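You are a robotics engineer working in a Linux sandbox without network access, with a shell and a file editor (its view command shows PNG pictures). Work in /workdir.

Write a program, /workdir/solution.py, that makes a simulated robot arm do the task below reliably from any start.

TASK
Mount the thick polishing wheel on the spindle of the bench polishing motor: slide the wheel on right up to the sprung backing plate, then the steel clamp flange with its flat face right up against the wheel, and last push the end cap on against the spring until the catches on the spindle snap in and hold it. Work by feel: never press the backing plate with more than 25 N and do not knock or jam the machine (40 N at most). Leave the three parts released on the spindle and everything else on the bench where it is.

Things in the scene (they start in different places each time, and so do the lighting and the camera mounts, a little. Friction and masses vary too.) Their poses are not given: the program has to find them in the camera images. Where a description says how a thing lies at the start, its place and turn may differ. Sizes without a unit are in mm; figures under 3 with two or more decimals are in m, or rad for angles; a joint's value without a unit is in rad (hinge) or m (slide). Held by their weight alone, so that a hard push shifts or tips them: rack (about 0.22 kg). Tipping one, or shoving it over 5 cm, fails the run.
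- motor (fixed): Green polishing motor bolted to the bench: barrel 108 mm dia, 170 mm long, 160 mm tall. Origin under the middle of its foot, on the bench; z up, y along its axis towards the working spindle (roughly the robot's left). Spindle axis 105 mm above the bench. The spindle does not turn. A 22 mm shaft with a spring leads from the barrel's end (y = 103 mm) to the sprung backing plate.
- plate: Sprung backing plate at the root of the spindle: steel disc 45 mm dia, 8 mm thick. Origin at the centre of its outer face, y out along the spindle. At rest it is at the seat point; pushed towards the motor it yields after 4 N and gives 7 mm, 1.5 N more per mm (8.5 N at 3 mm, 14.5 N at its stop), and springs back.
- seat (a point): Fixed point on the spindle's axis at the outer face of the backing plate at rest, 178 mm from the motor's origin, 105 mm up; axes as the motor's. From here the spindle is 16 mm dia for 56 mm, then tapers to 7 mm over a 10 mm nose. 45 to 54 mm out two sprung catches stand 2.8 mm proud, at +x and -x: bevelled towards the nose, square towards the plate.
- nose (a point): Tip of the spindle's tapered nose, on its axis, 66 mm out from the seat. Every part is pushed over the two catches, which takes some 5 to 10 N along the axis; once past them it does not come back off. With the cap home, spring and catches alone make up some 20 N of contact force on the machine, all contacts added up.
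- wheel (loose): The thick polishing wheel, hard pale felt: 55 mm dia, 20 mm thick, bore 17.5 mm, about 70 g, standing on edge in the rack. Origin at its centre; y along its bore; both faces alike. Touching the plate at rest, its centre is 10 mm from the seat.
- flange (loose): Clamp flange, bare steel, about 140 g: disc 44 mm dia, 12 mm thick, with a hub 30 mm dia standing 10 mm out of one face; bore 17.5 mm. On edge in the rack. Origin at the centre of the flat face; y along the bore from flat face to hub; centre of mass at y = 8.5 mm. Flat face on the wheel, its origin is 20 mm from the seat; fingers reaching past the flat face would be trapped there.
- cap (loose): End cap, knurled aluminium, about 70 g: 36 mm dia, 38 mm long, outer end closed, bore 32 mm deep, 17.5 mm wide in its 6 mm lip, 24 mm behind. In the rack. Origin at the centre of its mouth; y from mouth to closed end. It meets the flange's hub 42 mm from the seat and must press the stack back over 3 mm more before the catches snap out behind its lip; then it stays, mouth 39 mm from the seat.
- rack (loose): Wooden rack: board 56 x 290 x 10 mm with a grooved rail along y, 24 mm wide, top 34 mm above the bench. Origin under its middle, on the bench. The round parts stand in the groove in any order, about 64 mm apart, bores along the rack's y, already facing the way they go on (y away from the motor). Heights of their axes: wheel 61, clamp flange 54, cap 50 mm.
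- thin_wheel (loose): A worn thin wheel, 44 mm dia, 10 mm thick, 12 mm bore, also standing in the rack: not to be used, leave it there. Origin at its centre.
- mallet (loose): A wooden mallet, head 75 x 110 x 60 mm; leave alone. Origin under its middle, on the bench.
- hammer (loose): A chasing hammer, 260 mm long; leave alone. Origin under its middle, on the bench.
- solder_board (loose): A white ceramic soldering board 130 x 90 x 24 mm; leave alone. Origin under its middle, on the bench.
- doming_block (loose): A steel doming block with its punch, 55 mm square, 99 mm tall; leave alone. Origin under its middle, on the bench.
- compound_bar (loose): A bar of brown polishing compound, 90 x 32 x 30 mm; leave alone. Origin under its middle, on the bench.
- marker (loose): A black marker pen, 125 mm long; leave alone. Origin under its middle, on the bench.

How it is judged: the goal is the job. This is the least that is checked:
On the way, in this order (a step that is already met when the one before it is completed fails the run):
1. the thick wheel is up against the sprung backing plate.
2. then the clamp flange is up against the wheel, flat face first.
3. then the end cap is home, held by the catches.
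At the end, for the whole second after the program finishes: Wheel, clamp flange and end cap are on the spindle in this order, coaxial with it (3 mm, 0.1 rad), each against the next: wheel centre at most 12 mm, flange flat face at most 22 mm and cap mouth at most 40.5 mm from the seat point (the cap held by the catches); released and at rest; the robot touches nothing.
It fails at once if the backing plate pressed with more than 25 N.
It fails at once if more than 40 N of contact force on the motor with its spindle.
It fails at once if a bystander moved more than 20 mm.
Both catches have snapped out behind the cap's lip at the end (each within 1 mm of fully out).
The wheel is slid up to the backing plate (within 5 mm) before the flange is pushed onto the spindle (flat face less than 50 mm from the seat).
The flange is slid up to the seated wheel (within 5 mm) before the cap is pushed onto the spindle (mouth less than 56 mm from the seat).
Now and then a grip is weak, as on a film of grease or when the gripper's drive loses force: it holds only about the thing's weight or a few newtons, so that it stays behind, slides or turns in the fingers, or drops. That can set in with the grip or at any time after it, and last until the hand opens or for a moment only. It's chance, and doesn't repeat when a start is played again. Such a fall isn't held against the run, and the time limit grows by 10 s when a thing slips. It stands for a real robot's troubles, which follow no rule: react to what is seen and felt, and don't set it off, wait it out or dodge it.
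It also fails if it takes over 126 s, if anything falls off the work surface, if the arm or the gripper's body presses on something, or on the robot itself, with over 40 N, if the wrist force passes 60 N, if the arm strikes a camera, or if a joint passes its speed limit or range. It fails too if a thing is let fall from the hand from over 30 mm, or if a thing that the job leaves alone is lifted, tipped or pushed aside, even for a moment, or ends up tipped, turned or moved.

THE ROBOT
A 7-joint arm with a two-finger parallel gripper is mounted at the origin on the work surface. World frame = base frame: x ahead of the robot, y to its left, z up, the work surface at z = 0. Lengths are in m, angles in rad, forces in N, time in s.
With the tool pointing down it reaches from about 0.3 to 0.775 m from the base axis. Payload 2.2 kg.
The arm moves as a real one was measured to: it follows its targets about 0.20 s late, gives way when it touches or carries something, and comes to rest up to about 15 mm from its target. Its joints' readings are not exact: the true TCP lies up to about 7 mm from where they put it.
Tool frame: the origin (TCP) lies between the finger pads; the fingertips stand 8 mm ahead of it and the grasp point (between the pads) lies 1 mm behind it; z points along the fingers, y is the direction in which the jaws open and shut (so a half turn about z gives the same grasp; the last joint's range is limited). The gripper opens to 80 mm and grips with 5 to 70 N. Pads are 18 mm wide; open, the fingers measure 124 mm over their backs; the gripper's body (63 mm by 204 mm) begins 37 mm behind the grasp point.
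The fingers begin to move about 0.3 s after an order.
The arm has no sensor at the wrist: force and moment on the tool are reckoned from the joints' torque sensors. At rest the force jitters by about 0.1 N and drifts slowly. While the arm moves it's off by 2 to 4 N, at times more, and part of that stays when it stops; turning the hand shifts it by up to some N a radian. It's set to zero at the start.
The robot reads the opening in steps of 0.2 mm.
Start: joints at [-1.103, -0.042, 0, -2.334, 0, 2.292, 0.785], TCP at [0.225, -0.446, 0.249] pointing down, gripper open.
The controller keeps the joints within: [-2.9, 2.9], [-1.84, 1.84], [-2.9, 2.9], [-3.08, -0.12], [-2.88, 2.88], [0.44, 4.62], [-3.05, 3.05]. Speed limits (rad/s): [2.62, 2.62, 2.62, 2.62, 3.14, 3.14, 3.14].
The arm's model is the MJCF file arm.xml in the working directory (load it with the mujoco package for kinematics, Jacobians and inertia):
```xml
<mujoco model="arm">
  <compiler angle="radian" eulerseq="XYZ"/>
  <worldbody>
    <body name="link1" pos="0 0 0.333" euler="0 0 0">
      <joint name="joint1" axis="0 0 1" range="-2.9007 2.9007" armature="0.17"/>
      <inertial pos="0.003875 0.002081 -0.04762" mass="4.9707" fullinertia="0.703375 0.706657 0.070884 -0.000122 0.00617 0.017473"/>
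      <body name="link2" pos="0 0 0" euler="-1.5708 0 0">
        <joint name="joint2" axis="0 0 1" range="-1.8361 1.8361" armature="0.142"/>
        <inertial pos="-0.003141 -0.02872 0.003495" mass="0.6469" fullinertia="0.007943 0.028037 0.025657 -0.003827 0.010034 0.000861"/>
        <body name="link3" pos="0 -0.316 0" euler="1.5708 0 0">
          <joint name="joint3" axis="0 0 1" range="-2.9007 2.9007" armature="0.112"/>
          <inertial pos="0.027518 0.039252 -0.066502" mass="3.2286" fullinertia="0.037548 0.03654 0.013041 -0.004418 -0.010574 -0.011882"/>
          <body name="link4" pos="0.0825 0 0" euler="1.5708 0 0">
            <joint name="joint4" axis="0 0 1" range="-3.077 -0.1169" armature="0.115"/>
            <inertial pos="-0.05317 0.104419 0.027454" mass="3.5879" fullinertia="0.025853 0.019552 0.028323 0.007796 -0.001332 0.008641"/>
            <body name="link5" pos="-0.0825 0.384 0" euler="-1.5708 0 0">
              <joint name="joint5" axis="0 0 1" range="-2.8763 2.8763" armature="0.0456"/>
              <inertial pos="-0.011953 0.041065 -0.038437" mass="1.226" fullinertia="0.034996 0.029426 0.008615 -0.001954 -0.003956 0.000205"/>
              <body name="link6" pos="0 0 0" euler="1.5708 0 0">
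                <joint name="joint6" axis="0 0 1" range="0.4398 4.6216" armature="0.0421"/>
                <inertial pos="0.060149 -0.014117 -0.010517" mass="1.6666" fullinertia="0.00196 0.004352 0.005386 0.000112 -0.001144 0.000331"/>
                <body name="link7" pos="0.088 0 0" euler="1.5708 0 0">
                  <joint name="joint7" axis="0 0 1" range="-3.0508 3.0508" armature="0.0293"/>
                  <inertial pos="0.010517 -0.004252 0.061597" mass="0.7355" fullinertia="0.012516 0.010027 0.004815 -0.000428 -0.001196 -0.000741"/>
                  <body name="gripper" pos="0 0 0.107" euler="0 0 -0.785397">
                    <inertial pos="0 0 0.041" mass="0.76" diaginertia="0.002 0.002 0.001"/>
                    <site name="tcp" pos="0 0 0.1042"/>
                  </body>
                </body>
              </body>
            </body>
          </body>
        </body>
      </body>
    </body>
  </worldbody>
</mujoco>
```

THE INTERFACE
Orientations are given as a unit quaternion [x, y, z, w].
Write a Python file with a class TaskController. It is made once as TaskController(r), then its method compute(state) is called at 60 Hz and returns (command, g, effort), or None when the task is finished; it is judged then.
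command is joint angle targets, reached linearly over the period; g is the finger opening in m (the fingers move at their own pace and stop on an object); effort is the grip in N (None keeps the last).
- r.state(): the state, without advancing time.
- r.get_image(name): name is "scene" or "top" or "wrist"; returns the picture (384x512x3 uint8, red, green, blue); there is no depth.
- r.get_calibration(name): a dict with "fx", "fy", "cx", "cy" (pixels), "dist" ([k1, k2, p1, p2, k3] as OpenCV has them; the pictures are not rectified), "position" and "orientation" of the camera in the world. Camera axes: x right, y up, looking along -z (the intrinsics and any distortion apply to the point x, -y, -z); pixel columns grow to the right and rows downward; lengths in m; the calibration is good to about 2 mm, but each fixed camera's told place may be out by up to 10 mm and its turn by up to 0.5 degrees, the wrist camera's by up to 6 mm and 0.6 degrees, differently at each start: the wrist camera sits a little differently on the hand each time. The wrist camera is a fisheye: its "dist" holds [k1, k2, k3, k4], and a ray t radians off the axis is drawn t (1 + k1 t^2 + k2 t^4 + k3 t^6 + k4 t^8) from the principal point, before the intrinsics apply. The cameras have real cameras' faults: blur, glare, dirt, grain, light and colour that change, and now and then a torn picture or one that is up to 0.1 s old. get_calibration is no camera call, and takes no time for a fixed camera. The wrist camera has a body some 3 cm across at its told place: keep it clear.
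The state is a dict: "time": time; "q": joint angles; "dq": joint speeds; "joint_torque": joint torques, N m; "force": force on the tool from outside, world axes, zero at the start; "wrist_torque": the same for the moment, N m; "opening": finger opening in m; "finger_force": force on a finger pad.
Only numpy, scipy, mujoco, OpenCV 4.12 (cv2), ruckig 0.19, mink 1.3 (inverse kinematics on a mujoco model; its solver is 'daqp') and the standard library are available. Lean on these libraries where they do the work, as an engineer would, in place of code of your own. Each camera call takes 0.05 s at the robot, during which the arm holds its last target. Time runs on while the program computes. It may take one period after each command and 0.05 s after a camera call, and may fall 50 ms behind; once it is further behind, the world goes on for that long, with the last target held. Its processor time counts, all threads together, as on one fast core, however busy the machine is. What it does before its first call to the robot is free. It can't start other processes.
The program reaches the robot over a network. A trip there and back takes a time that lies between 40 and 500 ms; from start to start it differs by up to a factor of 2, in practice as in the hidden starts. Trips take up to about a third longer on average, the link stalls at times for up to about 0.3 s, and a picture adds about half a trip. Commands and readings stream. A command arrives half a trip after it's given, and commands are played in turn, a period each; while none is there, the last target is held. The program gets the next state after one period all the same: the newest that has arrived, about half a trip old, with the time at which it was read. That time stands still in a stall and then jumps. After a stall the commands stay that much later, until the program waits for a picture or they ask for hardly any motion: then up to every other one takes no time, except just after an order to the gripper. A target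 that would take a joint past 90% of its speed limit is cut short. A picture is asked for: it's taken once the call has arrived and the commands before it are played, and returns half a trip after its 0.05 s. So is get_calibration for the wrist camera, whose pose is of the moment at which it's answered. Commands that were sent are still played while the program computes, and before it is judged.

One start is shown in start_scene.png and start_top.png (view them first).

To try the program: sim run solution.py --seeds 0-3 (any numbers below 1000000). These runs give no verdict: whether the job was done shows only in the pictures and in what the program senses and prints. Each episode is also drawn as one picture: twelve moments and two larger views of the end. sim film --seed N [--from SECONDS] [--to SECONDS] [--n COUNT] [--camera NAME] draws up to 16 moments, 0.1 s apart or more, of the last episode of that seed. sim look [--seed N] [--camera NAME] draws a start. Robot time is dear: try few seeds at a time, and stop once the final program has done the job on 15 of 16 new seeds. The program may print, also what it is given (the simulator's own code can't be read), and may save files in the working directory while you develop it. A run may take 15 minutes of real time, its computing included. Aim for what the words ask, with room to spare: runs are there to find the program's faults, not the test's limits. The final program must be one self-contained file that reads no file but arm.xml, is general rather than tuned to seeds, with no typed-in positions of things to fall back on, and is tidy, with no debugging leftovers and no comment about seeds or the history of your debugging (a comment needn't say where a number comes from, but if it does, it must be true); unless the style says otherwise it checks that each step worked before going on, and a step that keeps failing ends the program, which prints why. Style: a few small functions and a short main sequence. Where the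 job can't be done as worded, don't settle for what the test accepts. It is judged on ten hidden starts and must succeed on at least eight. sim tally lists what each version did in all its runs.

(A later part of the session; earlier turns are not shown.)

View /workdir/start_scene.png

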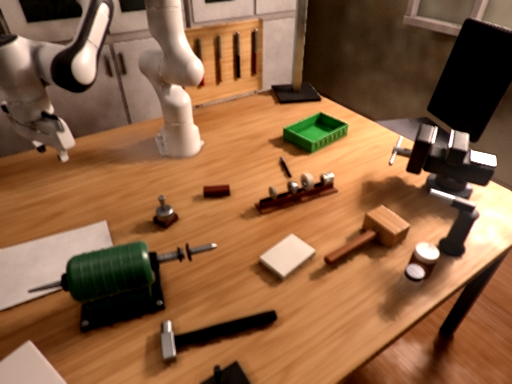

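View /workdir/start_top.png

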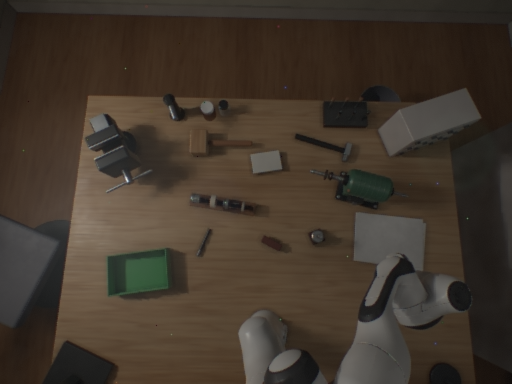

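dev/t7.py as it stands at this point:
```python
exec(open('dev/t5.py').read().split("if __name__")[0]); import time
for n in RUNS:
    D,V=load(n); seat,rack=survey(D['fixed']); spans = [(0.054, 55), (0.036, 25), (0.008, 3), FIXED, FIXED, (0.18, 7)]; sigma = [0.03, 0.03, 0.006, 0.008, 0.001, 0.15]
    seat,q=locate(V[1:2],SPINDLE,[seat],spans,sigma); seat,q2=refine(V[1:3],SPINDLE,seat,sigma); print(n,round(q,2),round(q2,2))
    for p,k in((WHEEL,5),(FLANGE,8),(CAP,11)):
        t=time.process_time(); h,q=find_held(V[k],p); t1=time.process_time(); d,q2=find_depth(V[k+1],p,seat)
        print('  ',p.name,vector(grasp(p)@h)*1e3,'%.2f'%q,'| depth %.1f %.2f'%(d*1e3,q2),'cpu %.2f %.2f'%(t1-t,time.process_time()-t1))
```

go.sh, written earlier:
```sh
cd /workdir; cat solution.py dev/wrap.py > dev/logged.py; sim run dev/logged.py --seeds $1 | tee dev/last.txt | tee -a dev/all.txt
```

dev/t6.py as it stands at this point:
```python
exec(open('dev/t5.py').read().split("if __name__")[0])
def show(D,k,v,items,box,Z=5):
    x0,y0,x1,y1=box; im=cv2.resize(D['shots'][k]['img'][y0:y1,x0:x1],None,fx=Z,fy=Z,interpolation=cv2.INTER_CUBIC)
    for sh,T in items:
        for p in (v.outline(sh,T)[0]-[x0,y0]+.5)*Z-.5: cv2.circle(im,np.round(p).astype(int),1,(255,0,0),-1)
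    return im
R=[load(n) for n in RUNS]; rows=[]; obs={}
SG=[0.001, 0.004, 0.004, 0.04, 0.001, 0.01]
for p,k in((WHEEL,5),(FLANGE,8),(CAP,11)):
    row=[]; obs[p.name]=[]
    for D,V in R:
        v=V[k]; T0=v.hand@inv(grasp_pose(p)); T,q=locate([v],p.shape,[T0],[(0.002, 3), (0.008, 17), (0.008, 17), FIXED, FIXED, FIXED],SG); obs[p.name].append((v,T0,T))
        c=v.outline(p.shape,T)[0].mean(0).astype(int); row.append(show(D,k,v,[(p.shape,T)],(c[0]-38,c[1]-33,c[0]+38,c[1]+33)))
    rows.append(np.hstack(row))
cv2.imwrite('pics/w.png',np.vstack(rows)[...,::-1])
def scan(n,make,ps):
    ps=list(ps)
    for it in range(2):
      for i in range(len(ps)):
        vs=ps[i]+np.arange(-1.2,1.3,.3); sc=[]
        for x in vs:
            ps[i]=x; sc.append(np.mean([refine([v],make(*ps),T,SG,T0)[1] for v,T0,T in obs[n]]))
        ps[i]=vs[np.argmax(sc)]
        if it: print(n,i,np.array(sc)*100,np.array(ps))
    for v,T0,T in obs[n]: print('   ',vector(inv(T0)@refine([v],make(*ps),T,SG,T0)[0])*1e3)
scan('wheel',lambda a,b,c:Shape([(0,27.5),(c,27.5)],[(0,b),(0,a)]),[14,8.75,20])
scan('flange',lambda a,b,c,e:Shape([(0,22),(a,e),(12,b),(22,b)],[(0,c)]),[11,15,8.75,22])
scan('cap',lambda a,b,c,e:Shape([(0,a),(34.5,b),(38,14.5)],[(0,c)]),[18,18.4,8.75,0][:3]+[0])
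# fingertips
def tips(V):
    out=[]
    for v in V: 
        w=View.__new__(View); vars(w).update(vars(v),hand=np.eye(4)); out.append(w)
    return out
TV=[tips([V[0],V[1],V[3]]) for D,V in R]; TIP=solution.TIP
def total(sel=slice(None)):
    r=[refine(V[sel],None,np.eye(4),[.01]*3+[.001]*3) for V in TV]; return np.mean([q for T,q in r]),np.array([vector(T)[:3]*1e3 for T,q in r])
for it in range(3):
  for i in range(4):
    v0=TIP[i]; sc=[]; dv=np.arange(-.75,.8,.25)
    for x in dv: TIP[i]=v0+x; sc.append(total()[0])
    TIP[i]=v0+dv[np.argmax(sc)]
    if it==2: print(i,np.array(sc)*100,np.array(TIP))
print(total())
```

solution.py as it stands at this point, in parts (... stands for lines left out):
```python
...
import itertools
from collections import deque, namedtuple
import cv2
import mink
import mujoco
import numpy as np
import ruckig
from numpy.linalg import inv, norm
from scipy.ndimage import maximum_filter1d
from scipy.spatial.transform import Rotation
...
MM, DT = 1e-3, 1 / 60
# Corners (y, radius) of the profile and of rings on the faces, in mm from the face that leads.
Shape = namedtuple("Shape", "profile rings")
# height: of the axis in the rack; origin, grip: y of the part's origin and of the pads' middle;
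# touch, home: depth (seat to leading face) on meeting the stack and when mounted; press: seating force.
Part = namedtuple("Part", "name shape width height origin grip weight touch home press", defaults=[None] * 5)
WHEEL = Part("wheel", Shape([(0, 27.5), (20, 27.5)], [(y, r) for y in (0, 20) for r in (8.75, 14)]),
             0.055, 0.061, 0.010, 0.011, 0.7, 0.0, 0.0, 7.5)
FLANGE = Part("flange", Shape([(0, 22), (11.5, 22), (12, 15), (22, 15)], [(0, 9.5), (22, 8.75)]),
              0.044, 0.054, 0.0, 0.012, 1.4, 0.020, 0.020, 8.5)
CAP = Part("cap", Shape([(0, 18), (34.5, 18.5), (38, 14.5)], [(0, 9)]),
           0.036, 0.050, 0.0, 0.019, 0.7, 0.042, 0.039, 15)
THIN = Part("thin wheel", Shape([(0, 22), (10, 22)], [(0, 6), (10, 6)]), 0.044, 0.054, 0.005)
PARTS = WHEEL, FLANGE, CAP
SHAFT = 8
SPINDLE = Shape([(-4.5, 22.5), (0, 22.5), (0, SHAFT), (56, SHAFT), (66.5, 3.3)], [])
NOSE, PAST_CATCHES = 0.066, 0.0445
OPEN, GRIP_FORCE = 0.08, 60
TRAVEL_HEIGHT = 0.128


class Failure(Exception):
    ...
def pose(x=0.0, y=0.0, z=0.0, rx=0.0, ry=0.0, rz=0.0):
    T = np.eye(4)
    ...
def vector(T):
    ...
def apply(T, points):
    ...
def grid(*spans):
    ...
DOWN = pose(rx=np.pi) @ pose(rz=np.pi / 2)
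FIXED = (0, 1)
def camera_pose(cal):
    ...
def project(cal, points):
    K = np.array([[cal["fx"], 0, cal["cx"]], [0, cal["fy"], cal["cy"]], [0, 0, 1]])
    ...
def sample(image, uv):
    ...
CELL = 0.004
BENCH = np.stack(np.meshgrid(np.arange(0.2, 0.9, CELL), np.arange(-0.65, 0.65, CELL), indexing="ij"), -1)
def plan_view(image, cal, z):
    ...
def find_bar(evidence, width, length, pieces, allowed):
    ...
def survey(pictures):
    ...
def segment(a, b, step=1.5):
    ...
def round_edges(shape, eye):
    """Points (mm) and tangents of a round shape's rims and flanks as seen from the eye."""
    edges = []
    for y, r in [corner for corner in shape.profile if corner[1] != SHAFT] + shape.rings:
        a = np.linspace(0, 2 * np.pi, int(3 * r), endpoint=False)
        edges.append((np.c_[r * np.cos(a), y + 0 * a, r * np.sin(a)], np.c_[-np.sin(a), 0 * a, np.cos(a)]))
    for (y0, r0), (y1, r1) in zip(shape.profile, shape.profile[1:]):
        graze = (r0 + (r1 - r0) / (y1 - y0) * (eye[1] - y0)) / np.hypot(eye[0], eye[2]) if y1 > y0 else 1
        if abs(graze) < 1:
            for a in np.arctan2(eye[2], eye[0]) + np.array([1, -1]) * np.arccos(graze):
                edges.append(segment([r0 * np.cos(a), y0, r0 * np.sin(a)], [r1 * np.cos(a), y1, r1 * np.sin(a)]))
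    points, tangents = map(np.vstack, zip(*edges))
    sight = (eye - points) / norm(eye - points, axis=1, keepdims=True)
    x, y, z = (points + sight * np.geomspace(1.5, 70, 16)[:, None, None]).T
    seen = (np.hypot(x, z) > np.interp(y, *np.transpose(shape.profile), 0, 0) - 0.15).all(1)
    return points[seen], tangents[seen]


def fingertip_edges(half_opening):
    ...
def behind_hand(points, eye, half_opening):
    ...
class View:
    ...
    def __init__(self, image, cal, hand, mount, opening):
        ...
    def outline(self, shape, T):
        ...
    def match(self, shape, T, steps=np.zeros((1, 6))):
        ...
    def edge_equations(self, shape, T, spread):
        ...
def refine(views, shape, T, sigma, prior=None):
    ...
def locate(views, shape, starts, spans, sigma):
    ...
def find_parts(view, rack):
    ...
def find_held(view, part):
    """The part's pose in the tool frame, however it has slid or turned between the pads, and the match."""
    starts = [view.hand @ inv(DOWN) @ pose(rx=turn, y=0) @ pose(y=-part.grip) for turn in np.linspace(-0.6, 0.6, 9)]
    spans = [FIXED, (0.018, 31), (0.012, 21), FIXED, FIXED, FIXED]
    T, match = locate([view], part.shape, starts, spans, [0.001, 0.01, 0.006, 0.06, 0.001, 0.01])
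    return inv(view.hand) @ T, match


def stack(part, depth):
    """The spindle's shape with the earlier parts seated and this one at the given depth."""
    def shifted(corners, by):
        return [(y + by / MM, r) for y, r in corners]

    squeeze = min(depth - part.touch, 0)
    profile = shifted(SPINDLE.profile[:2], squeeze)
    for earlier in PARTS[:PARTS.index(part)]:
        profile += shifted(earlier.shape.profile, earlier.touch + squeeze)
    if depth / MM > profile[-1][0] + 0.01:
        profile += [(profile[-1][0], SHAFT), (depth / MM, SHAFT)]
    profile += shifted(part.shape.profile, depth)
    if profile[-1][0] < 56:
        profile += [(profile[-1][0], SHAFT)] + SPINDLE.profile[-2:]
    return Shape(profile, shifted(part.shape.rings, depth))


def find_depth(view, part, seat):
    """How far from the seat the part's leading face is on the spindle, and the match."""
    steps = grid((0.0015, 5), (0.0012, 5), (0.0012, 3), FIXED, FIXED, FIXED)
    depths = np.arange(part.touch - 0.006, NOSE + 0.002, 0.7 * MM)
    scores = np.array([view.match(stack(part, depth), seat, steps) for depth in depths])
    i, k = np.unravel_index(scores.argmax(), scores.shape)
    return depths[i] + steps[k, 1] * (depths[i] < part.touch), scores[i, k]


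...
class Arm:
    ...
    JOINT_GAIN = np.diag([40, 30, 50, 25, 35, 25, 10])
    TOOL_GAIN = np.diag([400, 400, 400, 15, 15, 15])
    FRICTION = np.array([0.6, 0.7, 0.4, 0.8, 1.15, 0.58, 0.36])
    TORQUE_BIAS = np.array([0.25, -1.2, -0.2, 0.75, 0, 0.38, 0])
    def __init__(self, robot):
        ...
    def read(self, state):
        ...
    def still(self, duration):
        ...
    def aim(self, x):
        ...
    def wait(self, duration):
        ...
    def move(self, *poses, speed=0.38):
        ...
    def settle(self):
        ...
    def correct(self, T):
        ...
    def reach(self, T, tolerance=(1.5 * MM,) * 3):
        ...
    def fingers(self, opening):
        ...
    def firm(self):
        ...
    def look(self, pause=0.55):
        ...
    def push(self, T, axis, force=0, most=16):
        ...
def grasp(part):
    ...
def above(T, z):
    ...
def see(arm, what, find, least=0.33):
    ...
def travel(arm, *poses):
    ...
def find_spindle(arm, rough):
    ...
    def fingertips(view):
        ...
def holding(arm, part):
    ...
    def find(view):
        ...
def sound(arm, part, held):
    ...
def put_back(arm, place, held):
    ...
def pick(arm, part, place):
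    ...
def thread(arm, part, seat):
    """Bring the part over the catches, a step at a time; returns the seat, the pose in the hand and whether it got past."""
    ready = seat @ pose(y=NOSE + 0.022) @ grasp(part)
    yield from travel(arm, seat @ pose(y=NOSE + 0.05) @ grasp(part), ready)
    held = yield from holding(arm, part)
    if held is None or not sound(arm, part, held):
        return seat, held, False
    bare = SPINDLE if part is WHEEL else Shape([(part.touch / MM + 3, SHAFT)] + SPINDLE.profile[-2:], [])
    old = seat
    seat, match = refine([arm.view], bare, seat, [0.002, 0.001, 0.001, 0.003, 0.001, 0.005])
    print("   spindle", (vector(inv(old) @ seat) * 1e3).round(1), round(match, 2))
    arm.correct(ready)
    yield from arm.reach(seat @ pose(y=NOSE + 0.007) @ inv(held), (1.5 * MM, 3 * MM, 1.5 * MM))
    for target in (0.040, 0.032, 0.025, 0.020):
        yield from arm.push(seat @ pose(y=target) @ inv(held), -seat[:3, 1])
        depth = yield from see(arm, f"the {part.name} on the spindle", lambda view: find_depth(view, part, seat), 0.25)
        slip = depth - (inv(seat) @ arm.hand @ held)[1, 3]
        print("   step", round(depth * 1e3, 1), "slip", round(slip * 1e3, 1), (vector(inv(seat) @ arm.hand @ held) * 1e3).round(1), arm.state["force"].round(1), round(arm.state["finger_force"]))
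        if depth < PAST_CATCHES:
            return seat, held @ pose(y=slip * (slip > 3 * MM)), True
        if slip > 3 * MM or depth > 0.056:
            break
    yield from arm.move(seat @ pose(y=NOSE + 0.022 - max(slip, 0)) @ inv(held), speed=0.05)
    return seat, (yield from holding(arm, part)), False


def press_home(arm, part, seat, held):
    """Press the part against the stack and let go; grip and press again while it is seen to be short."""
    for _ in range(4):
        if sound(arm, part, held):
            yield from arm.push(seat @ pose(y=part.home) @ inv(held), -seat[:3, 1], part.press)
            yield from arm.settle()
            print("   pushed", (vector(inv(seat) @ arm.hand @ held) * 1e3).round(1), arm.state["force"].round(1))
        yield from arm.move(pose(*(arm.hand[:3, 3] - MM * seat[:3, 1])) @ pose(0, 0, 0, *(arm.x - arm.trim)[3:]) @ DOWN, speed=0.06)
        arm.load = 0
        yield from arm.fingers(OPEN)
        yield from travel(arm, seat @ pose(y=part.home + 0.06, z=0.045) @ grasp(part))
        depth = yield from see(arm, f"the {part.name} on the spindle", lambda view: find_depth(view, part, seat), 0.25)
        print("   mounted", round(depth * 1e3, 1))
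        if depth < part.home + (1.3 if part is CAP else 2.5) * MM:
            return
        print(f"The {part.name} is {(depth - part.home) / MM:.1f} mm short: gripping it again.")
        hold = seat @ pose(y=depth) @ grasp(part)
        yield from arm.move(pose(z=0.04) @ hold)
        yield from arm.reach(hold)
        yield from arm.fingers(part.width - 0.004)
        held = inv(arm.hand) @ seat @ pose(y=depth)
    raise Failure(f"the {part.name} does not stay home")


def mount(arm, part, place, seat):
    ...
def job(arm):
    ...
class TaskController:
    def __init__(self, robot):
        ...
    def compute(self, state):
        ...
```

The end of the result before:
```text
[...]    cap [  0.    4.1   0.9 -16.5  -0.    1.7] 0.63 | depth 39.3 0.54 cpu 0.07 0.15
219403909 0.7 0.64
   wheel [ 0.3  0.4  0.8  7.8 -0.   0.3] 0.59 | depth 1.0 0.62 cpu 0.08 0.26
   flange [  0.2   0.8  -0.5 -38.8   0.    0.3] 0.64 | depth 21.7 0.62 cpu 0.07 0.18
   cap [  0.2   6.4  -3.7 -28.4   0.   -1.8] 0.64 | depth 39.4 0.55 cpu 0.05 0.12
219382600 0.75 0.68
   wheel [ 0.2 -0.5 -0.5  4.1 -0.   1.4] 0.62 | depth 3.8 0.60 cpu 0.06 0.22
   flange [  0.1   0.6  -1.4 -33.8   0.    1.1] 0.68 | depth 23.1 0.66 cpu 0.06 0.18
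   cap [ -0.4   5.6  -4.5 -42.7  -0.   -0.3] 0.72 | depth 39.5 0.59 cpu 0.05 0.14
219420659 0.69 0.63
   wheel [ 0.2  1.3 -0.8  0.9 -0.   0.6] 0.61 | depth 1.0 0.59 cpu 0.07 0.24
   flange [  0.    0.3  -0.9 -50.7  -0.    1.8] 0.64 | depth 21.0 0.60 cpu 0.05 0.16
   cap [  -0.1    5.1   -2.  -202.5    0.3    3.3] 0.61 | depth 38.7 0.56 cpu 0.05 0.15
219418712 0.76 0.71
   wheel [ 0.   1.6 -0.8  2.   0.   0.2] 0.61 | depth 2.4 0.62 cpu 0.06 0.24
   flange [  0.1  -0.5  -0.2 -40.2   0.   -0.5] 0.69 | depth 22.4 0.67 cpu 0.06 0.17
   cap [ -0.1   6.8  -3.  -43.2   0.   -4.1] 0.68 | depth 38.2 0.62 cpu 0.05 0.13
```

```bash
cd /workdir; cat > dev/t8.py <<'E'
src=open('dev/t6.py').read(); exec(src[:src.index("R=[load")])
R=[load(n) for n in RUNS]; obs={}; SG=[0.001, 0.002, 0.002, 0.001, 0.001, 0.005]
for p,k,g,z in((WHEEL,5,.011,0),(FLANGE,8,.012,0),(CAP,11,.015,.002)):
    obs[p.name]=[]
    for i,(D,V) in enumerate(R):
        if p is CAP and i==3: continue
        v=V[k]; T0=v.hand@inv(pose(y=g,z=z)@DOWN); T,q=locate([v],p.shape,[T0],[(0.002, 3), (0.008, 17), (0.008, 17), FIXED, FIXED, FIXED],SG); obs[p.name].append((v,T0,T))
def scan(n,make,ps,free=[0.001, 0.004, 0.004, 0.06, 0.001, 0.01]):
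    ps=list(ps)
    for it in range(2):
      for i in range(len(ps)):
        vs=ps[i]+np.arange(-1.2,1.3,.3); sc=[]
        for x in vs:
            ps[i]=x; sc.append(np.mean([refine([v],make(*ps),T,SG,T0)[1] for v,T0,T in obs[n]]))
        ps[i]=vs[np.argmax(sc)]
        if it: print(n,i,np.array(sc)*100,np.array(ps))
    for v,T0,T in obs[n]: print('   ',vector(inv(T0)@refine([v],make(*ps),T,free,T0)[0])*1e3)
scan('flange',lambda a,b,c,e:Shape([(0,e),(a,e),(12,15),(22,15)],[(0,b)]),[11,9,0,22])
scan('cap',lambda a,b,c:Shape([(0,a),(34.5,b),(38,14.5)],[(0,c)]),[18,18.4,8.75])
obs['s']=[]; ims=[]
for D,V in R:
    seat,rack=survey(D['fixed']); sigma = [0.03, 0.03, 0.006, 0.008, 0.001, 0.15]
    seat,q=locate(V[1:2],SPINDLE,[seat],[(0.054, 55), (0.036, 25), (0.008, 3), FIXED, FIXED, (0.18, 7)],sigma); obs['s'].append((V[1],seat,seat))
SG=[1e-4]*6
mk=lambda a,b,r:Shape([(-60,11),(a,11),(a,r),(b,r),(b,0.7),(-4.5,0.7)]+SPINDLE.profile,[])
best=max((np.mean([v.match(Shape([(a,r),(b,r)],[]),T)[0] for v,T,_ in obs['s']]),a,b,r) for a in np.arange(-36,-22,1.) for b in np.arange(a+4,-16,1.) for r in np.arange(14,20,1.)); print(best)
for (D,V),(v,T,_) in zip(R,obs['s']):
    c=v.outline(SPINDLE,T)[0].mean(0).astype(int); ims.append(show(D,1,v,[(Shape([(best[1],best[3]),(best[2],best[3])],[]),T),(SPINDLE,T)],(c[0]-35,c[1]-75,c[0]+35,c[1]+60)))
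cv2.imwrite('pics/w.png',np.hstack(ims)[...,::-1])
E
OMP_NUM_THREADS=1 python dev/t8.py
```

View /workdir/pics/w.png

```text
flange 0 [65.4 66.  66.2 66.3 66.3 66.2 66.1 65.9 65.3] [12.2  9.6 -1.2 22.3]
flange 1 [64.3 64.9 65.5 66.  66.3 66.2 65.9 65.4 64.7] [12.2  9.6 -1.2 22.3]
flange 2 [66.3 66.3 66.3 66.3 66.3 66.3 66.3 66.3 66.3] [12.2  9.6 -2.4 22.3]
flange 3 [64.3 65.  65.2 66.  66.3 66.1 65.7 65.3 64.5] [12.2  9.6 -2.4 22.3]
    [ -0.1   2.5  -4.5 -50.9  -0.    0.3]
    [  0.    1.4  -1.4 -32.1   0.    0.2]
    [ -0.2   1.4  -2.6 -31.7  -0.    0.8]
    [ -0.3   1.1  -2.  -45.8   0.    1.4]
    [ -0.    0.4  -1.4 -35.2   0.   -0.6]
cap 0 [63.9 65.5 66.1 66.8 66.5 66.  65.4 65.4 64.8] [17.7 17.8  9.3]
cap 1 [64.8 66.3 66.9 66.7 66.8 66.5 66.  65.2 65.4] [17.7 17.2  9.3]
cap 2 [65.3 66.  66.3 66.7 66.9 66.6 65.9 64.7 63.1] [17.7 17.2  9.3]
    [ 0.4 -1.   4.5  0.3  0.   0.2]
    [ 0.5  0.8  0.5 -5.6  0.  -1.5]
    [ 0.3 -0.7  1.  -8.6  0.  -1.7]
    [  0.2   1.3   1.2 -19.4   0.   -2.9]
(np.float64(0.5344660943712163), np.float64(-28.0), np.float64(-20.0), np.float64(17.0))
```

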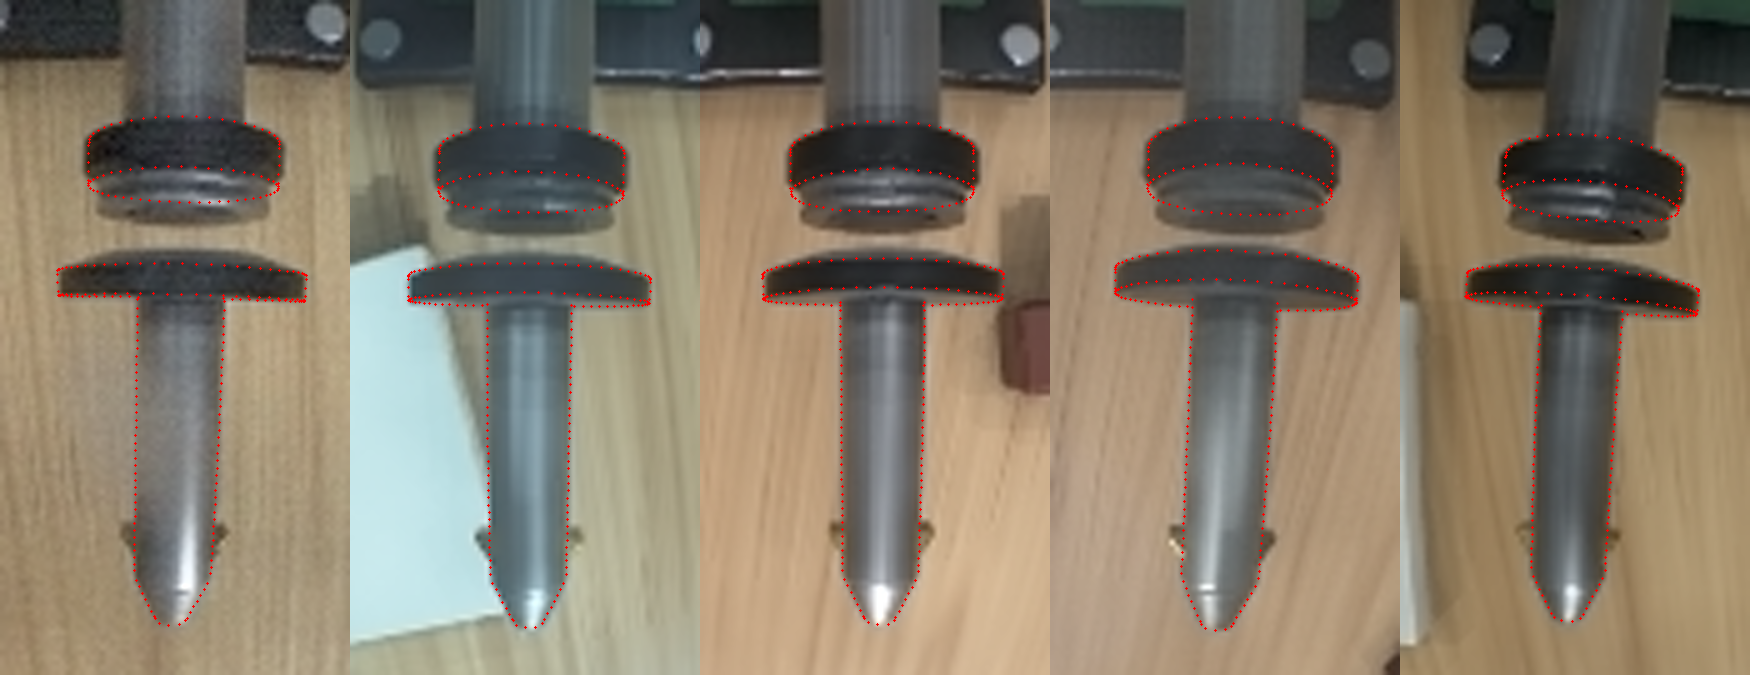

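```bash
cd /workdir; python - <<'E'
s=open('solution.py').read()
s=s.replace('''SPINDLE = Shape([(-4.5, 22.5), (0, 22.5), (0, SHAFT), (56, SHAFT), (66.5, 3.3)], [])''','''COLLAR, PLATE, TAPER = [(-28, 17), (-20, 17), (-20, 0)], [(-4.5, 0), (-4.5, 22.5), (0, 22.5)], [(56, SHAFT), (66.5, 3.3)]
SPINDLE = Shape(COLLAR + PLATE + [(0, SHAFT)] + TAPER, [])''')
s=s.replace("SPINDLE.profile[-2:]","TAPER").replace("profile = shifted(SPINDLE.profile[:2], squeeze)","profile = COLLAR + shifted(PLATE, squeeze)").replace("if y1 > y0 else 1","if y1 > y0 + 0.6 and r0 else 1")
s=s.replace("[(0, 22), (11.5, 22), (12, 15), (22, 15)]","[(0, 22), (12, 22), (12, 15), (22, 15)]").replace("(0, 18), (34.5, 18.5)","(0, 17.9), (34.5, 18.3)")
s=s.replace('''    return inv(view.hand) @ T, match
''','''    gripped = starts[4]
    if (abs(vector(inv(gripped) @ T)) < [1, 0.005, 0.006, 0.08, 1, 1]).all():
        T, match = refine([view], part.shape, T, [0.001, 0.0012, 0.0012, 0.015, 0.001, 0.005], gripped)
    return inv(view.hand) @ T, match
''').replace("pose(rx=turn, y=0)","pose(rx=turn)")
s=s.replace("grid((0.0015, 5), (0.0012, 5), (0.0012, 3), FIXED","grid((0.002, 7), (0.0028, 9), (0.0015, 3), FIXED").replace("depths[i] + steps[k, 1] * (depths[i] < part.touch), scores","depths[i], scores")
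open('solution.py','w').write(s)
E
OMP_NUM_THREADS=1 python dev/t7.py
```

```text
219185306 0.66 0.61
   wheel [-0.1  0.4  0.9  1.6 -0.   0.2] 0.63 | depth 1.0 0.56 cpu 0.07 0.38
   flange [  0.6   0.6  -2.2 -18.2  -0.   -0. ] 0.69 | depth 21.7 0.59 cpu 0.06 0.29
   cap [ 0.4  3.2  1.8 -4.9 -0.   0.3] 0.63 | depth 38.8 0.54 cpu 0.05 0.22
219403909 0.62 0.57
   wheel [0.3 0.5 0.7 4.4 0.  0.1] 0.59 | depth 1.0 0.57 cpu 0.07 0.38
   flange [  0.4   0.3  -0.2 -13.3   0.    0.2] 0.65 | depth 22.4 0.60 cpu 0.06 0.33
   cap [  0.2   6.   -3.3 -27.7   0.   -1.6] 0.64 | depth 38.8 0.53 cpu 0.06 0.27
219382600 0.71 0.62
   wheel [ 0.1 -0.4 -0.6  2.1 -0.   0.4] 0.61 | depth 3.8 0.58 cpu 0.07 0.37
   flange [  0.1   0.1  -0.9 -14.8  -0.    0.4] 0.67 | depth 22.4 0.65 cpu 0.06 0.27
   cap [ -0.7   6.5  -5.7 -69.2   0.    2.6] 0.71 | depth 39.5 0.58 cpu 0.05 0.21
219420659 0.63 0.57
   wheel [ 0.4  1.  -0.5  3.3  0.  -0.4] 0.61 | depth 1.0 0.54 cpu 0.07 0.38
   flange [  0.1  -0.1  -0.6 -18.2   0.    0.4] 0.63 | depth 21.0 0.58 cpu 0.06 0.28
   cap [   0.     4.9   -1.8 -205.3    0.2    2.3] 0.61 | depth 40.2 0.55 cpu 0.05 0.20
219418712 0.7 0.64
   wheel [ 0.2  1.1 -0.1  5.4  0.  -0.1] 0.61 | depth 3.8 0.57 cpu 0.07 0.38
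   flange [  0.2  -0.6  -0.2 -14.2   0.    0.4] 0.70 | depth 23.1 0.64 cpu 0.06 0.29
   cap [  0.1   5.8  -1.6 -21.8   0.   -0.2] 0.68 | depth 38.8 0.61 cpu 0.05 0.21
```

```bash
cd /workdir; python - <<'E'
s=open('solution.py').read()
a=s.index("    gripped = starts[4]"); b=s.index("def stack(")
s=s[:a]+'''    near, near_match = refine([view], part.shape, T, [0.001, 0.001, 0.001, 0.015, 0.001, 0.005], starts[4])
    return inv(view.hand) @ (near if near_match > match - 0.05 else T), match


'''+s[b:]
s=s.replace("(1.3 if part is CAP","(1.6 if part is CAP")
open('solution.py','w').write(s)
E
OMP_NUM_THREADS=1 python dev/t7.py | grep -v wheel; time bash dev/go.sh 11-14
```

```text
219185306 0.66 0.61
   flange [  0.7   0.4  -1.9 -16.2  -0.   -0.2] 0.70 | depth 21.7 0.59 cpu 0.06 0.26
   cap [ 0.4  3.2  1.9 -5.1 -0.   0.4] 0.64 | depth 38.8 0.54 cpu 0.05 0.20
219403909 0.62 0.57
   flange [  0.4   0.3  -0.2 -13.2   0.    0.2] 0.65 | depth 22.4 0.60 cpu 0.06 0.27
   cap [ 1.   3.   0.8 10.6 -0.   0.1] 0.64 | depth 38.8 0.53 cpu 0.05 0.21
219382600 0.71 0.62
   flange [  0.2   0.   -0.9 -14.3   0.    0.4] 0.68 | depth 22.4 0.65 cpu 0.06 0.28
   cap [ 0.5  2.4  0.1 -1.  -0.  -0.7] 0.71 | depth 39.5 0.58 cpu 0.05 0.21
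219420659 0.63 0.57
   flange [  0.1  -0.2  -0.6 -17.4  -0.    0.3] 0.64 | depth 21.0 0.58 cpu 0.06 0.30
   cap [   0.     4.9   -1.8 -205.3    0.2    2.3] 0.61 | depth 40.2 0.55 cpu 0.06 0.21
219418712 0.7 0.64
   flange [  0.3  -0.6  -0.3 -13.9   0.    0.4] 0.70 | depth 23.1 0.64 cpu 0.07 0.29
   cap [ 0.5  3.3  1.6  5.5 -0.   0.3] 0.68 | depth 38.8 0.61 cpu 0.05 0.20
seed 11: ran (74.12 s, 4.03 s of it while the program computed)
  peaks (forces smoothed over 0.04 s; joint_speed as a share of its limit): {'wrist_N': 12.62, 'joint_speed': 0.57}
  printed:
    survey [ 577.2 -178.9  105.     0.     0.  -280. ] [ 492.  246.    0.    0.    0. -245.] 0.24560526315789474
      saw the fingertips 0.75 t 4.6
    cal [-5.   2.8  1.  -0.1 -0.   0.1]
      saw the spindle 0.58 t 6.5
    seat [ 600.6 -176.   108.5    2.6   -0.3 -274.1]
      saw the parts in the rack 0.52 t 9.3
      saw the wheel in the rack 0.65 t 11.8
       err [ 0.3  1.1 -0.6  0.3 -0.8  0.5]
       err [ 1.6  0.4 -0.3 -0.1 -3.5 -0.1]
      saw the wheel in the hand 0.59 t 16.2
       held [ 0.3 -0.  -0.6  7.1 -0.  -0.3] 60.0
      saw the wheel in the hand 0.62 t 19.5
       held [ 0.2  0.1 -0.8  9.7  0.  -0.8] 60.0
       spindle [-0.2  0.6  0.1 -0.3  0.   0.2] 0.61
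       err [ 0.7 -0.8 -0.6 -1.3  0.4 -2.3]
      saw the wheel on the spindle 0.52 t 22.8
       step 47.2 slip 0.9 [ 0.8 46.3 -0.8  0.2  1.4  0.7] [0.3 4.6 0.9] 60
      saw the wheel on the spindle 0.51 t 24.3
       step 34.6 slip 0.9 [ 0.9 33.7 -0.7 -0.3  2.  -0.7] [-1.4  2.   1.1] 60
       held [ 0.2  0.1 -0.8  9.7  0.  -0.8] 60.0
       pushed [ 1.2 -1.8 -0.9  2.5  1.9  5.5] [-0.2  6.8  0.7]
      saw the wheel on the spindle 0.6 t 30.0
       mounted 1.7
      saw the flange in the rack 0.5 t 33.2
       err [ 2.7  1.4 -0.5 -2.  -4.6  0.3]
      saw the flange in the hand 0.6 t 37.2
       held [ -0.   -0.5   0.7 -12.4   0.    0.3] 60.0
      saw the flange in the hand 0.67 t 40.7
       held [ -0.1  -0.6   0.7 -10.7  -0.    0.5] 60.0
       spindle [-0.2  0.7  0.4  0.2  0.   0.3] 0.72
       err [ 0.4 -0.7 -0.6 -1.8  0.5 -2.7]
      saw the flange on the spindle 0.54 t 44.0
       step 48.3 slip -0.0 [ 0.4 48.3 -2.2  0.6  2.6  1.2] [-0.5  3.4 -0.5] 60
      saw the flange on the spindle 0.54 t 45.6
       step 33.6 slip 0.5 [ 0.4 33.1 -2.1  0.7  3.4 -2.5] [-1.8  0.4 -1.6] 60
       held [ -0.1  -0.6   0.7 -10.7  -0.    0.5] 60.0
       pushed [ 0.6 18.7 -2.   4.3  2.7  6.9] [-0.1  7.5  1. ]
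      saw the flange on the spindle 0.63 t 50.6
       mounted 20.3
      saw the cap in the rack 0.54 t 53.4
       err [-2.   0.1 -0.5  1.8 -3.8  0.3]
       err [ 3.1  0.3 -0.3 -1.9 -0.8 -0.4]
       err [-0.4 -1.1 -2.2 -5.   1.9 -1.2]
      saw the cap in the hand 0.57 t 59.1
       held [ 0.5  0.6 -0.4 -3.4 -0.  -1.3] 60.0
      saw the cap in the hand 0.68 t 62.3
       held [ 0.   0.6 -0.2 -1.3  0.   0.5] 60.0
       spindle [-0.3  0.3  0.3  0.2  0.   0.1] 0.65
       err [ 0.7 -0.7 -0.3 -2.   0.1 -2.5]
      saw the cap on the spindle 0.51 t 65.9
       step 47.9 slip 0.0 [ 0.6 47.9 -1.2  1.2  1.7  0.4] [0.1 3.4 1.5] 60
      saw the cap on the spindle 0.52 t 67.3
       step 42.3 slip 0.1 [ 0.6 42.2 -1.2  3.1  1.7  2.9] [-0.4  4.6  1.6] 60
       held [ 0.   0.6 -0.2 -1.3  0.   0.5] 60.0
       pushed [ 0.7 36.3 -1.2  9.8  0.7 10.6] [ 1.4 14.4  1. ]
      saw the cap on the spindle 0.55 t 72.5
       mounted 39.5
    Done: wheel, flange and cap are on the spindle.
    data/r_219961696.pkl
seed 12: ran (69.59 s, 4.65 s of it while the program computed)
  peaks (forces smoothed over 0.04 s; joint_speed as a share of its limit): {'wrist_N': 12.03, 'joint_speed': 0.55}
  printed:
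    survey [ 631.  -106.7  105.     0.     0.  -175. ] [ 544.  262.    0.    0.    0. -280.] 0.2127105263157895
      saw the fingertips 0.74 t 4.6
    cal [ 1.9  1.3 -4.   0.1 -0.  -0.1]
      saw the spindle 0.62 t 6.9
    seat [ 640.4 -113.5  109.2   -6.     0.5 -195.1]
      saw the parts in the rack 0.65 t 9.4
      saw the wheel in the rack 0.71 t 12.2
       err [ 1.   0.5 -0.5  0.6 -0.6 -0. ]
      saw the wheel in the hand 0.67 t 15.9
       held [0.1 0.2 0.8 1.3 0.  0. ] 60.4
      saw the wheel in the hand 0.7 t 18.7
       held [0.  0.4 0.7 4.  0.  0.3] 60.4
       spindle [-0.4  1.3  0.1  0.2 -0.   1.8] 0.56
       err [ 1.1 -0.4  0.3 -1.6 -0.5 -2.5]
      saw the wheel on the spindle 0.58 t 21.7
       step 47.9 slip 0.8 [ 0.7 47.1 -1.6  2.3  2.  -0.4] [-1.6  4.5 -0.9] 60
      saw the wheel on the spindle 0.58 t 23.3
       step 35.3 slip 0.9 [ 1.  34.4 -1.6 -0.3  2.3 -0.8] [-3.5  2.  -0.2] 60
       held [0.  0.4 0.7 4.  0.  0.3] 60.4
       pushed [ 1.5 -1.5 -1.9  2.9  1.2  3.5] [-2.7  9.9 -0.3]
      saw the wheel on the spindle 0.65 t 28.9
       mounted 0.3
      saw the flange in the rack 0.57 t 31.8
       err [ 3.3  1.3 -0.1 -0.4 -3.2 -0.1]
      saw the flange in the hand 0.59 t 35.6
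       held [  0.   -0.4   0.5 -15.3  -0.    0.1] 60.0
      saw the flange in the hand 0.66 t 38.8
       held [  0.   -0.2   0.4 -18.4  -0.    0.5] 60.0
       spindle [-0.4  2.2  0.9  0.6  0.   0.4] 0.69
       err [ 0.6  0.  -1.  -1.5  0.1 -1.9]
      saw the flange on the spindle 0.55 t 42.1
       step 49.0 slip 1.3 [ 0.6 47.7 -2.5  2.4  2.   0.1] [-3.9  5.9 -1.8] 60
      saw the flange on the spindle 0.56 t 43.5
       step 33.6 slip 0.3 [ 0.7 33.3 -2.3 -0.5  2.2 -1.4] [-1.7  2.7 -2.2] 60
       held [  0.   -0.2   0.4 -18.4  -0.    0.5] 60.0
       pushed [ 1.  17.6 -2.3  3.7  1.3  7.1] [-0.2  9.1 -1.4]
      saw the flange on the spindle 0.55 t 48.4
       mounted 18.9
      saw the cap in the rack 0.66 t 51.1
       err [ 1.   0.5  1.1  2.4 -3.9 -0.2]
      saw the cap in the hand 0.63 t 54.9
       held [ 0.1  0.4 -0.4 -2.5  0.  -0.3] 60.0
      saw the cap in the hand 0.71 t 57.8
       held [ 0.2  0.3  0.1 -2.6  0.   0.1] 60.0
       spindle [-0.6  0.6  0.4  0.2 -0.   0.1] 0.56
       err [ 0.6 -0.4 -0.6 -1.7  0.2 -2.5]
       err [-1.6  1.7  1.7  3.1  0.2  3. ]
      saw the cap on the spindle 0.59 t 61.5
       step 49.3 slip 0.5 [ 0.3 48.8 -0.9  5.1 -0.6  2.4] [-0.8  5.  -0.4] 60
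      saw the cap on the spindle 0.55 t 62.9
       step 43.0 slip 0.8 [ 0.4 42.2 -0.9  6.8 -0.8  3.8] [ 0.2  7.4 -1.3] 60
       held [ 0.2  0.3  0.1 -2.6  0.   0.1] 60.0
       pushed [ 0.4 36.7 -0.9 17.1 -2.5 11.3] [ 1.3 13.7 -1.2]
      saw the cap on the spindle 0.55 t 67.9
       mounted 40.2
    Done: wheel, flange and cap are on the spindle.
    data/r_219949778.pkl
seed 13: ran (113.03 s, 4.5 s of it while the program computed)
  peaks (forces smoothed over 0.04 s; joint_speed as a share of its limit): {'wrist_N': 13.88, 'joint_speed': 0.67}
  printed:
    survey [ 652.8 -157.7  105.     0.     0.  -140. ] [ 504.  254.    0.    0.    0. -350.] 0.2631578947368421
      saw the fingertips 0.75 t 4.8
    cal [-0.4  4.2 -3.4 -0.1 -0.   0.1]
      saw the spindle 0.62 t 6.8
    seat [ 650.9 -161.7  110.   -10.4    0.8 -146. ]
      saw the parts in the rack 0.53 t 9.4
      saw the wheel in the rack 0.7 t 12.2
       err [-1.9 -1.  -1.4  0.9 -3.6 -0.5]
       err [ 3.6  0.6  0.4 -2.8 -2.1  0.2]
       err [-0.5 -0.7 -2.1 -5.5  1.3 -1.9]
      saw the wheel in the hand 0.66 t 17.8
       held [ 0.   0.1  0.6 -3.8 -0.   0. ] 60.4
      saw the wheel in the hand 0.68 t 21.0
       held [-0.   0.2  0.6  0.   0.  -0. ] 60.4
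       spindle [-0.2  1.5 -0.  -0.5 -0.   1.6] 0.57
       err [ 4.5 -0.7  1.8 -1.2 -1.2 -1.7]
       err [-2.1 -1.  -2.1 -0.3 -0.2  1.1]
      saw the wheel on the spindle 0.58 t 25.1
       step 48.6 slip 1.9 [ 0.3 46.7 -0.9 -0.1  1.9  3.3] [ 2.5  6.6 -3.4] 60
      saw the wheel on the spindle 0.56 t 26.6
       step 33.9 slip 1.1 [-0.  32.8 -1.1  0.   2.2  0.2] [ 2.3  3.4 -1.6] 60
       held [-0.   0.2  0.6  0.   0.  -0. ] 60.4
       pushed [ 0.3 -1.9 -1.3  3.2  4.3  4.7] [ 4.4  8.2 -1.7]
      saw the wheel on the spindle 0.64 t 32.3
       mounted 0.3
      saw the flange in the rack 0.55 t 35.2
       err [-0.8  0.1 -0.6  0.3 -4.7  0. ]
       err [ 2.1  0.  -0.1 -2.9 -0.3  0.1]
       err [-0.3 -1.8 -1.9 -5.4  1.4 -2.8]
      saw the flange in the hand 0.64 t 40.7
       held [  0.1   0.1   0.4 -14.6   0.    0.7] 60.0
      saw the flange in the hand 0.69 t 43.7
       held [  0.    0.1   0.2 -17.4  -0.    0.5] 60.0
       spindle [ 0.   1.5  0.7  0.5 -0.   0.2] 0.77
       err [ 4.6 -0.9  1.4 -1.1 -1.  -2. ]
       err [-1.7  3.7 -2.3  1.5 -0.5  2.7]
      saw the flange on the spindle 0.56 t 48.0
       step 49.0 slip 1.1 [-0.4 47.9 -1.6  3.7  3.   2.1] [ 1.8  5.8 -2.7] 60
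      saw the flange on the spindle 0.54 t 49.4
       step 35.0 slip 0.0 [-0.6 35.  -1.9  5.   2.9 -0.8] [ 4.   2.8 -4.3] 60
       held [  0.    0.1   0.2 -17.4  -0.    0.5] 60.0
       pushed [-0.1 18.2 -2.  10.2  4.1  2.6] [ 3.4 11.2 -1.6]
      saw the flange on the spindle 0.59 t 54.5
       mounted 20.3
      saw the cap in the rack 0.6 t 57.6
       err [ 2.9  1.3 -0.2 -2.3 -4.8  0.5]
      saw the cap in the hand 0.62 t 61.7
       held [-0.6 -0.4  1.1 -3.5 -0.   1.1] 60.0
      saw the cap in the hand 0.65 t 65.3
       held [-0.4 -0.4  1.2 -8.   0.   1.2] 60.0
       spindle [-0.3  0.7  0.3  0.1  0.  -0.2] 0.71
       err [ 3.4 -0.9  0.9 -1.  -0.9 -2.4]
       err [-0.9  3.8 -1.7  1.9  0.3  3.1]
      saw the cap on the spindle 0.56 t 69.3
       step 46.5 slip -2.5 [-0.5 49.  -1.9  4.2  2.7  2.4] [ 3.   6.4 -2.1] 60
      saw the cap on the spindle 0.53 t 70.8
       step 40.9 slip -1.8 [-0.5 42.7 -2.1  8.1  2.7  2.6] [ 2.7  7.  -2.5] 60
       held [-0.4 -0.4  1.2 -8.   0.   1.2] 60.0
       pushed [-0.5 37.6 -2.2 22.6  5.   8.2] [ 3.2 16.2 -0.8]
      saw the cap on the spindle 0.56 t 76.1
       mounted 40.9
    The cap is 1.9 mm short: gripping it again.
       err [ 2.9 -0.2  2.2 -3.7 -3.3 -3. ]
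       err [-1.6 -0.6 -2.9 -0.7  2.6 -0.9]
       held [-0.2 -0.8 -0.6 -0.4 -0.3 -0.3] 60.1
       pushed [ 0.  37.1 -0.3  7.8  0.6  8.6] [ 4.5 16.5  1.9]
      saw the cap on the spindle 0.55 t 86.2
       mounted 40.9
    The cap is 1.9 mm short: gripping it again.
       err [ 3.2  1.9  2.2 -2.9 -3.4 -3.1]
       err [-2.3 -5.8 -2.8 -1.   2.6 -3.1]
       held [-0.3  0.7 -0.7 -1.  -0.2  3.9] 60.0
       pushed [-0.  36.4 -0.2  8.6  1.6 11.7] [ 4.7 18.1  1.4]
      saw the cap on the spindle 0.55 t 96.5
       mounted 40.9
    The cap is 1.9 mm short: gripping it again.
       err [ 3.1  1.8  2.  -2.9 -3.3 -3. ]
       err [-2.2 -5.8 -2.8 -0.9  2.5 -3.1]
       held [-0.3  0.6 -0.6 -1.  -0.2  3.9] 60.1
       pushed [ 0.2 20.4  0.1  0.4  0.1  7.8] [3.2 9.8 0.6]
      saw the cap on the spindle 0.55 t 106.5
       mounted 40.9
    The cap is 1.9 mm short: gripping it again.
       err [ 3.   1.6  2.  -1.9 -3.3 -3.3]
       err [-2.1 -5.2 -2.7 -0.7  2.5 -2.8]
    Stopped: the cap does not stay home
    data/r_220067790.pkl
seed 14: ran (85.7 s, 4.35 s of it while the program computed)
  peaks (forces smoothed over 0.04 s; joint_speed as a share of its limit): {'wrist_N': 13.51, 'joint_speed': 0.51}
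  printed:
    survey [ 550.9 -151.9  105.     0.     0.   210. ] [524. 258.   0.   0.   0. 105.] 0.3113947368421053
      saw the fingertips 0.73 t 5.0
    cal [-2.9  3.2 -1.6  0.1 -0.  -0.1]
      saw the spindle 0.61 t 7.2
    seat [ 564.9 -165.9  109.1   -1.2   -0.1  190. ]
      saw the parts in the rack 0.6 t 10.0
      saw the wheel in the rack 0.69 t 13.1
       err [-1.7  2.3  0.1 -0.6 -5.8 -1.6]
       err [ 2.  -0.4  0.1  1.2  1.5  0.8]
       err [-0.4 -0.3 -1.6 -0.1  2.8  1.1]
      saw the wheel in the hand 0.67 t 18.8
       held [ 0.2  0.6  0.3 -4.4  0.   0.3] 60.1
      saw the wheel in the hand 0.68 t 21.9
       held [ 0.2  0.7  0.3 -0.3 -0.   0.4] 60.1
       spindle [ 0.9  1.2  0.9  0.4 -0.   2.3] 0.47
       err [ 1.3 -0.  -1.6 -4.4 -7.7 -0. ]
      saw the wheel on the spindle 0.55 t 25.3
       step 46.5 slip -0.2 [-0.8 46.7 -2.4 -1.3  3.2  3.7] [-1.2  4.4 -1.9] 60
      saw the wheel on the spindle 0.55 t 26.9
       step 32.5 slip -0.8 [-0.7 33.3 -2.4 -2.9 -0.8  0.6] [-0.6  0.7 -2.5] 60
       held [ 0.2  0.7  0.3 -0.3 -0.   0.4] 60.1
       pushed [-1.  -1.8 -2.1  6.1  6.5  3.4] [-2.2  7.7 -0.9]
      saw the wheel on the spindle 0.63 t 32.7
       mounted 0.3
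      saw the flange in the rack 0.61 t 36.2
       err [ 1.9  1.7 -0.1  1.5 -2.5 -0.3]
      saw the flange in the hand 0.63 t 40.4
       held [  0.    0.3   0.5 -11.1   0.    0.3] 60.0
      saw the flange in the hand 0.66 t 44.0
       held [  0.1   0.4   0.6 -13.4  -0.    0.5] 60.0
       spindle [-0.   0.4  0.2  0.2 -0.   0.5] 0.78
       err [ 0.6 -0.4 -2.  -3.1 -2.2 -0.2]
      saw the flange on the spindle 0.55 t 47.3
       step 48.3 slip 0.6 [-0.4 47.7 -1.8 -0.5  6.1  5.2] [-1.4  5.4 -3.1] 60
      saw the flange on the spindle 0.57 t 48.9
       step 32.2 slip -0.9 [-0.4 33.1 -1.8 -2.3  1.3  1. ] [ 0.4  2.1 -2.9] 60
       held [  0.1   0.4   0.6 -13.4  -0.    0.5] 60.0
       pushed [-0.5 18.7 -1.4  5.4 11.2  7. ] [-4.1  7.7 -2.8]
      saw the flange on the spindle 0.6 t 54.1
       mounted 20.3
      saw the cap in the rack 0.62 t 57.1
       err [ 1.2  1.6  0.   2.4 -2.  -0.1]
      saw the cap in the hand 0.55 t 61.3
       held [-0.3 -0.1  0.5 -0.2 -0.   1.3] 60.0
      saw the cap in the hand 0.66 t 64.7
       held [-0.1 -0.   0.3 -8.2 -0.   0.5] 60.0
       spindle [ 0.1  0.7  0.4  0.2  0.  -0.1] 0.71
       err [ 1.1 -0.4 -1.9 -1.4 -7.3 -2. ]
      saw the cap on the spindle 0.53 t 68.0
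       step 42.3 slip -1.2 [-0.8 43.5 -2.4  2.6  1.   0.4] [-0.8  3.3 -2.7] 60
       held [-0.1 -0.   0.3 -8.2 -0.   0.5] 60.0
       pushed [-0.8 36.5 -2.5 18.9 13.7  8.8] [-4.9 14.7  0.1]
      saw the cap on the spindle 0.56 t 73.5
       mounted 40.9
    The cap is 1.9 mm short: gripping it again.
       err [ 3.1 -0.   1.6 -1.8 -1.7 -1.4]
       err [-2.2 -0.2 -3.1  0.6  2.7 -2. ]
       held [ 0.1 -0.6  0.1 -0.5 -1.1 -0.6] 60.0
       pushed [-0.2 37.1 -0.1 12.  19.3  9.5] [-5.5 12.9  1.6]
      saw the cap on the spindle 0.56 t 84.0
       mounted 40.2
    Done: wheel, flange and cap are on the spindle.
    data/r_219978085.pkl
seed 11 drawn, picture: /workdir/pics/film_22_11.png
seed 12 drawn, picture: /workdir/pics/film_22_12.png
seed 13 drawn, picture: /workdir/pics/film_22_13.png
seed 14 drawn, picture: /workdir/pics/film_22_14.png
4 run

real	4m9.573s
user	0m0.032s
sys	0m0.007s
```

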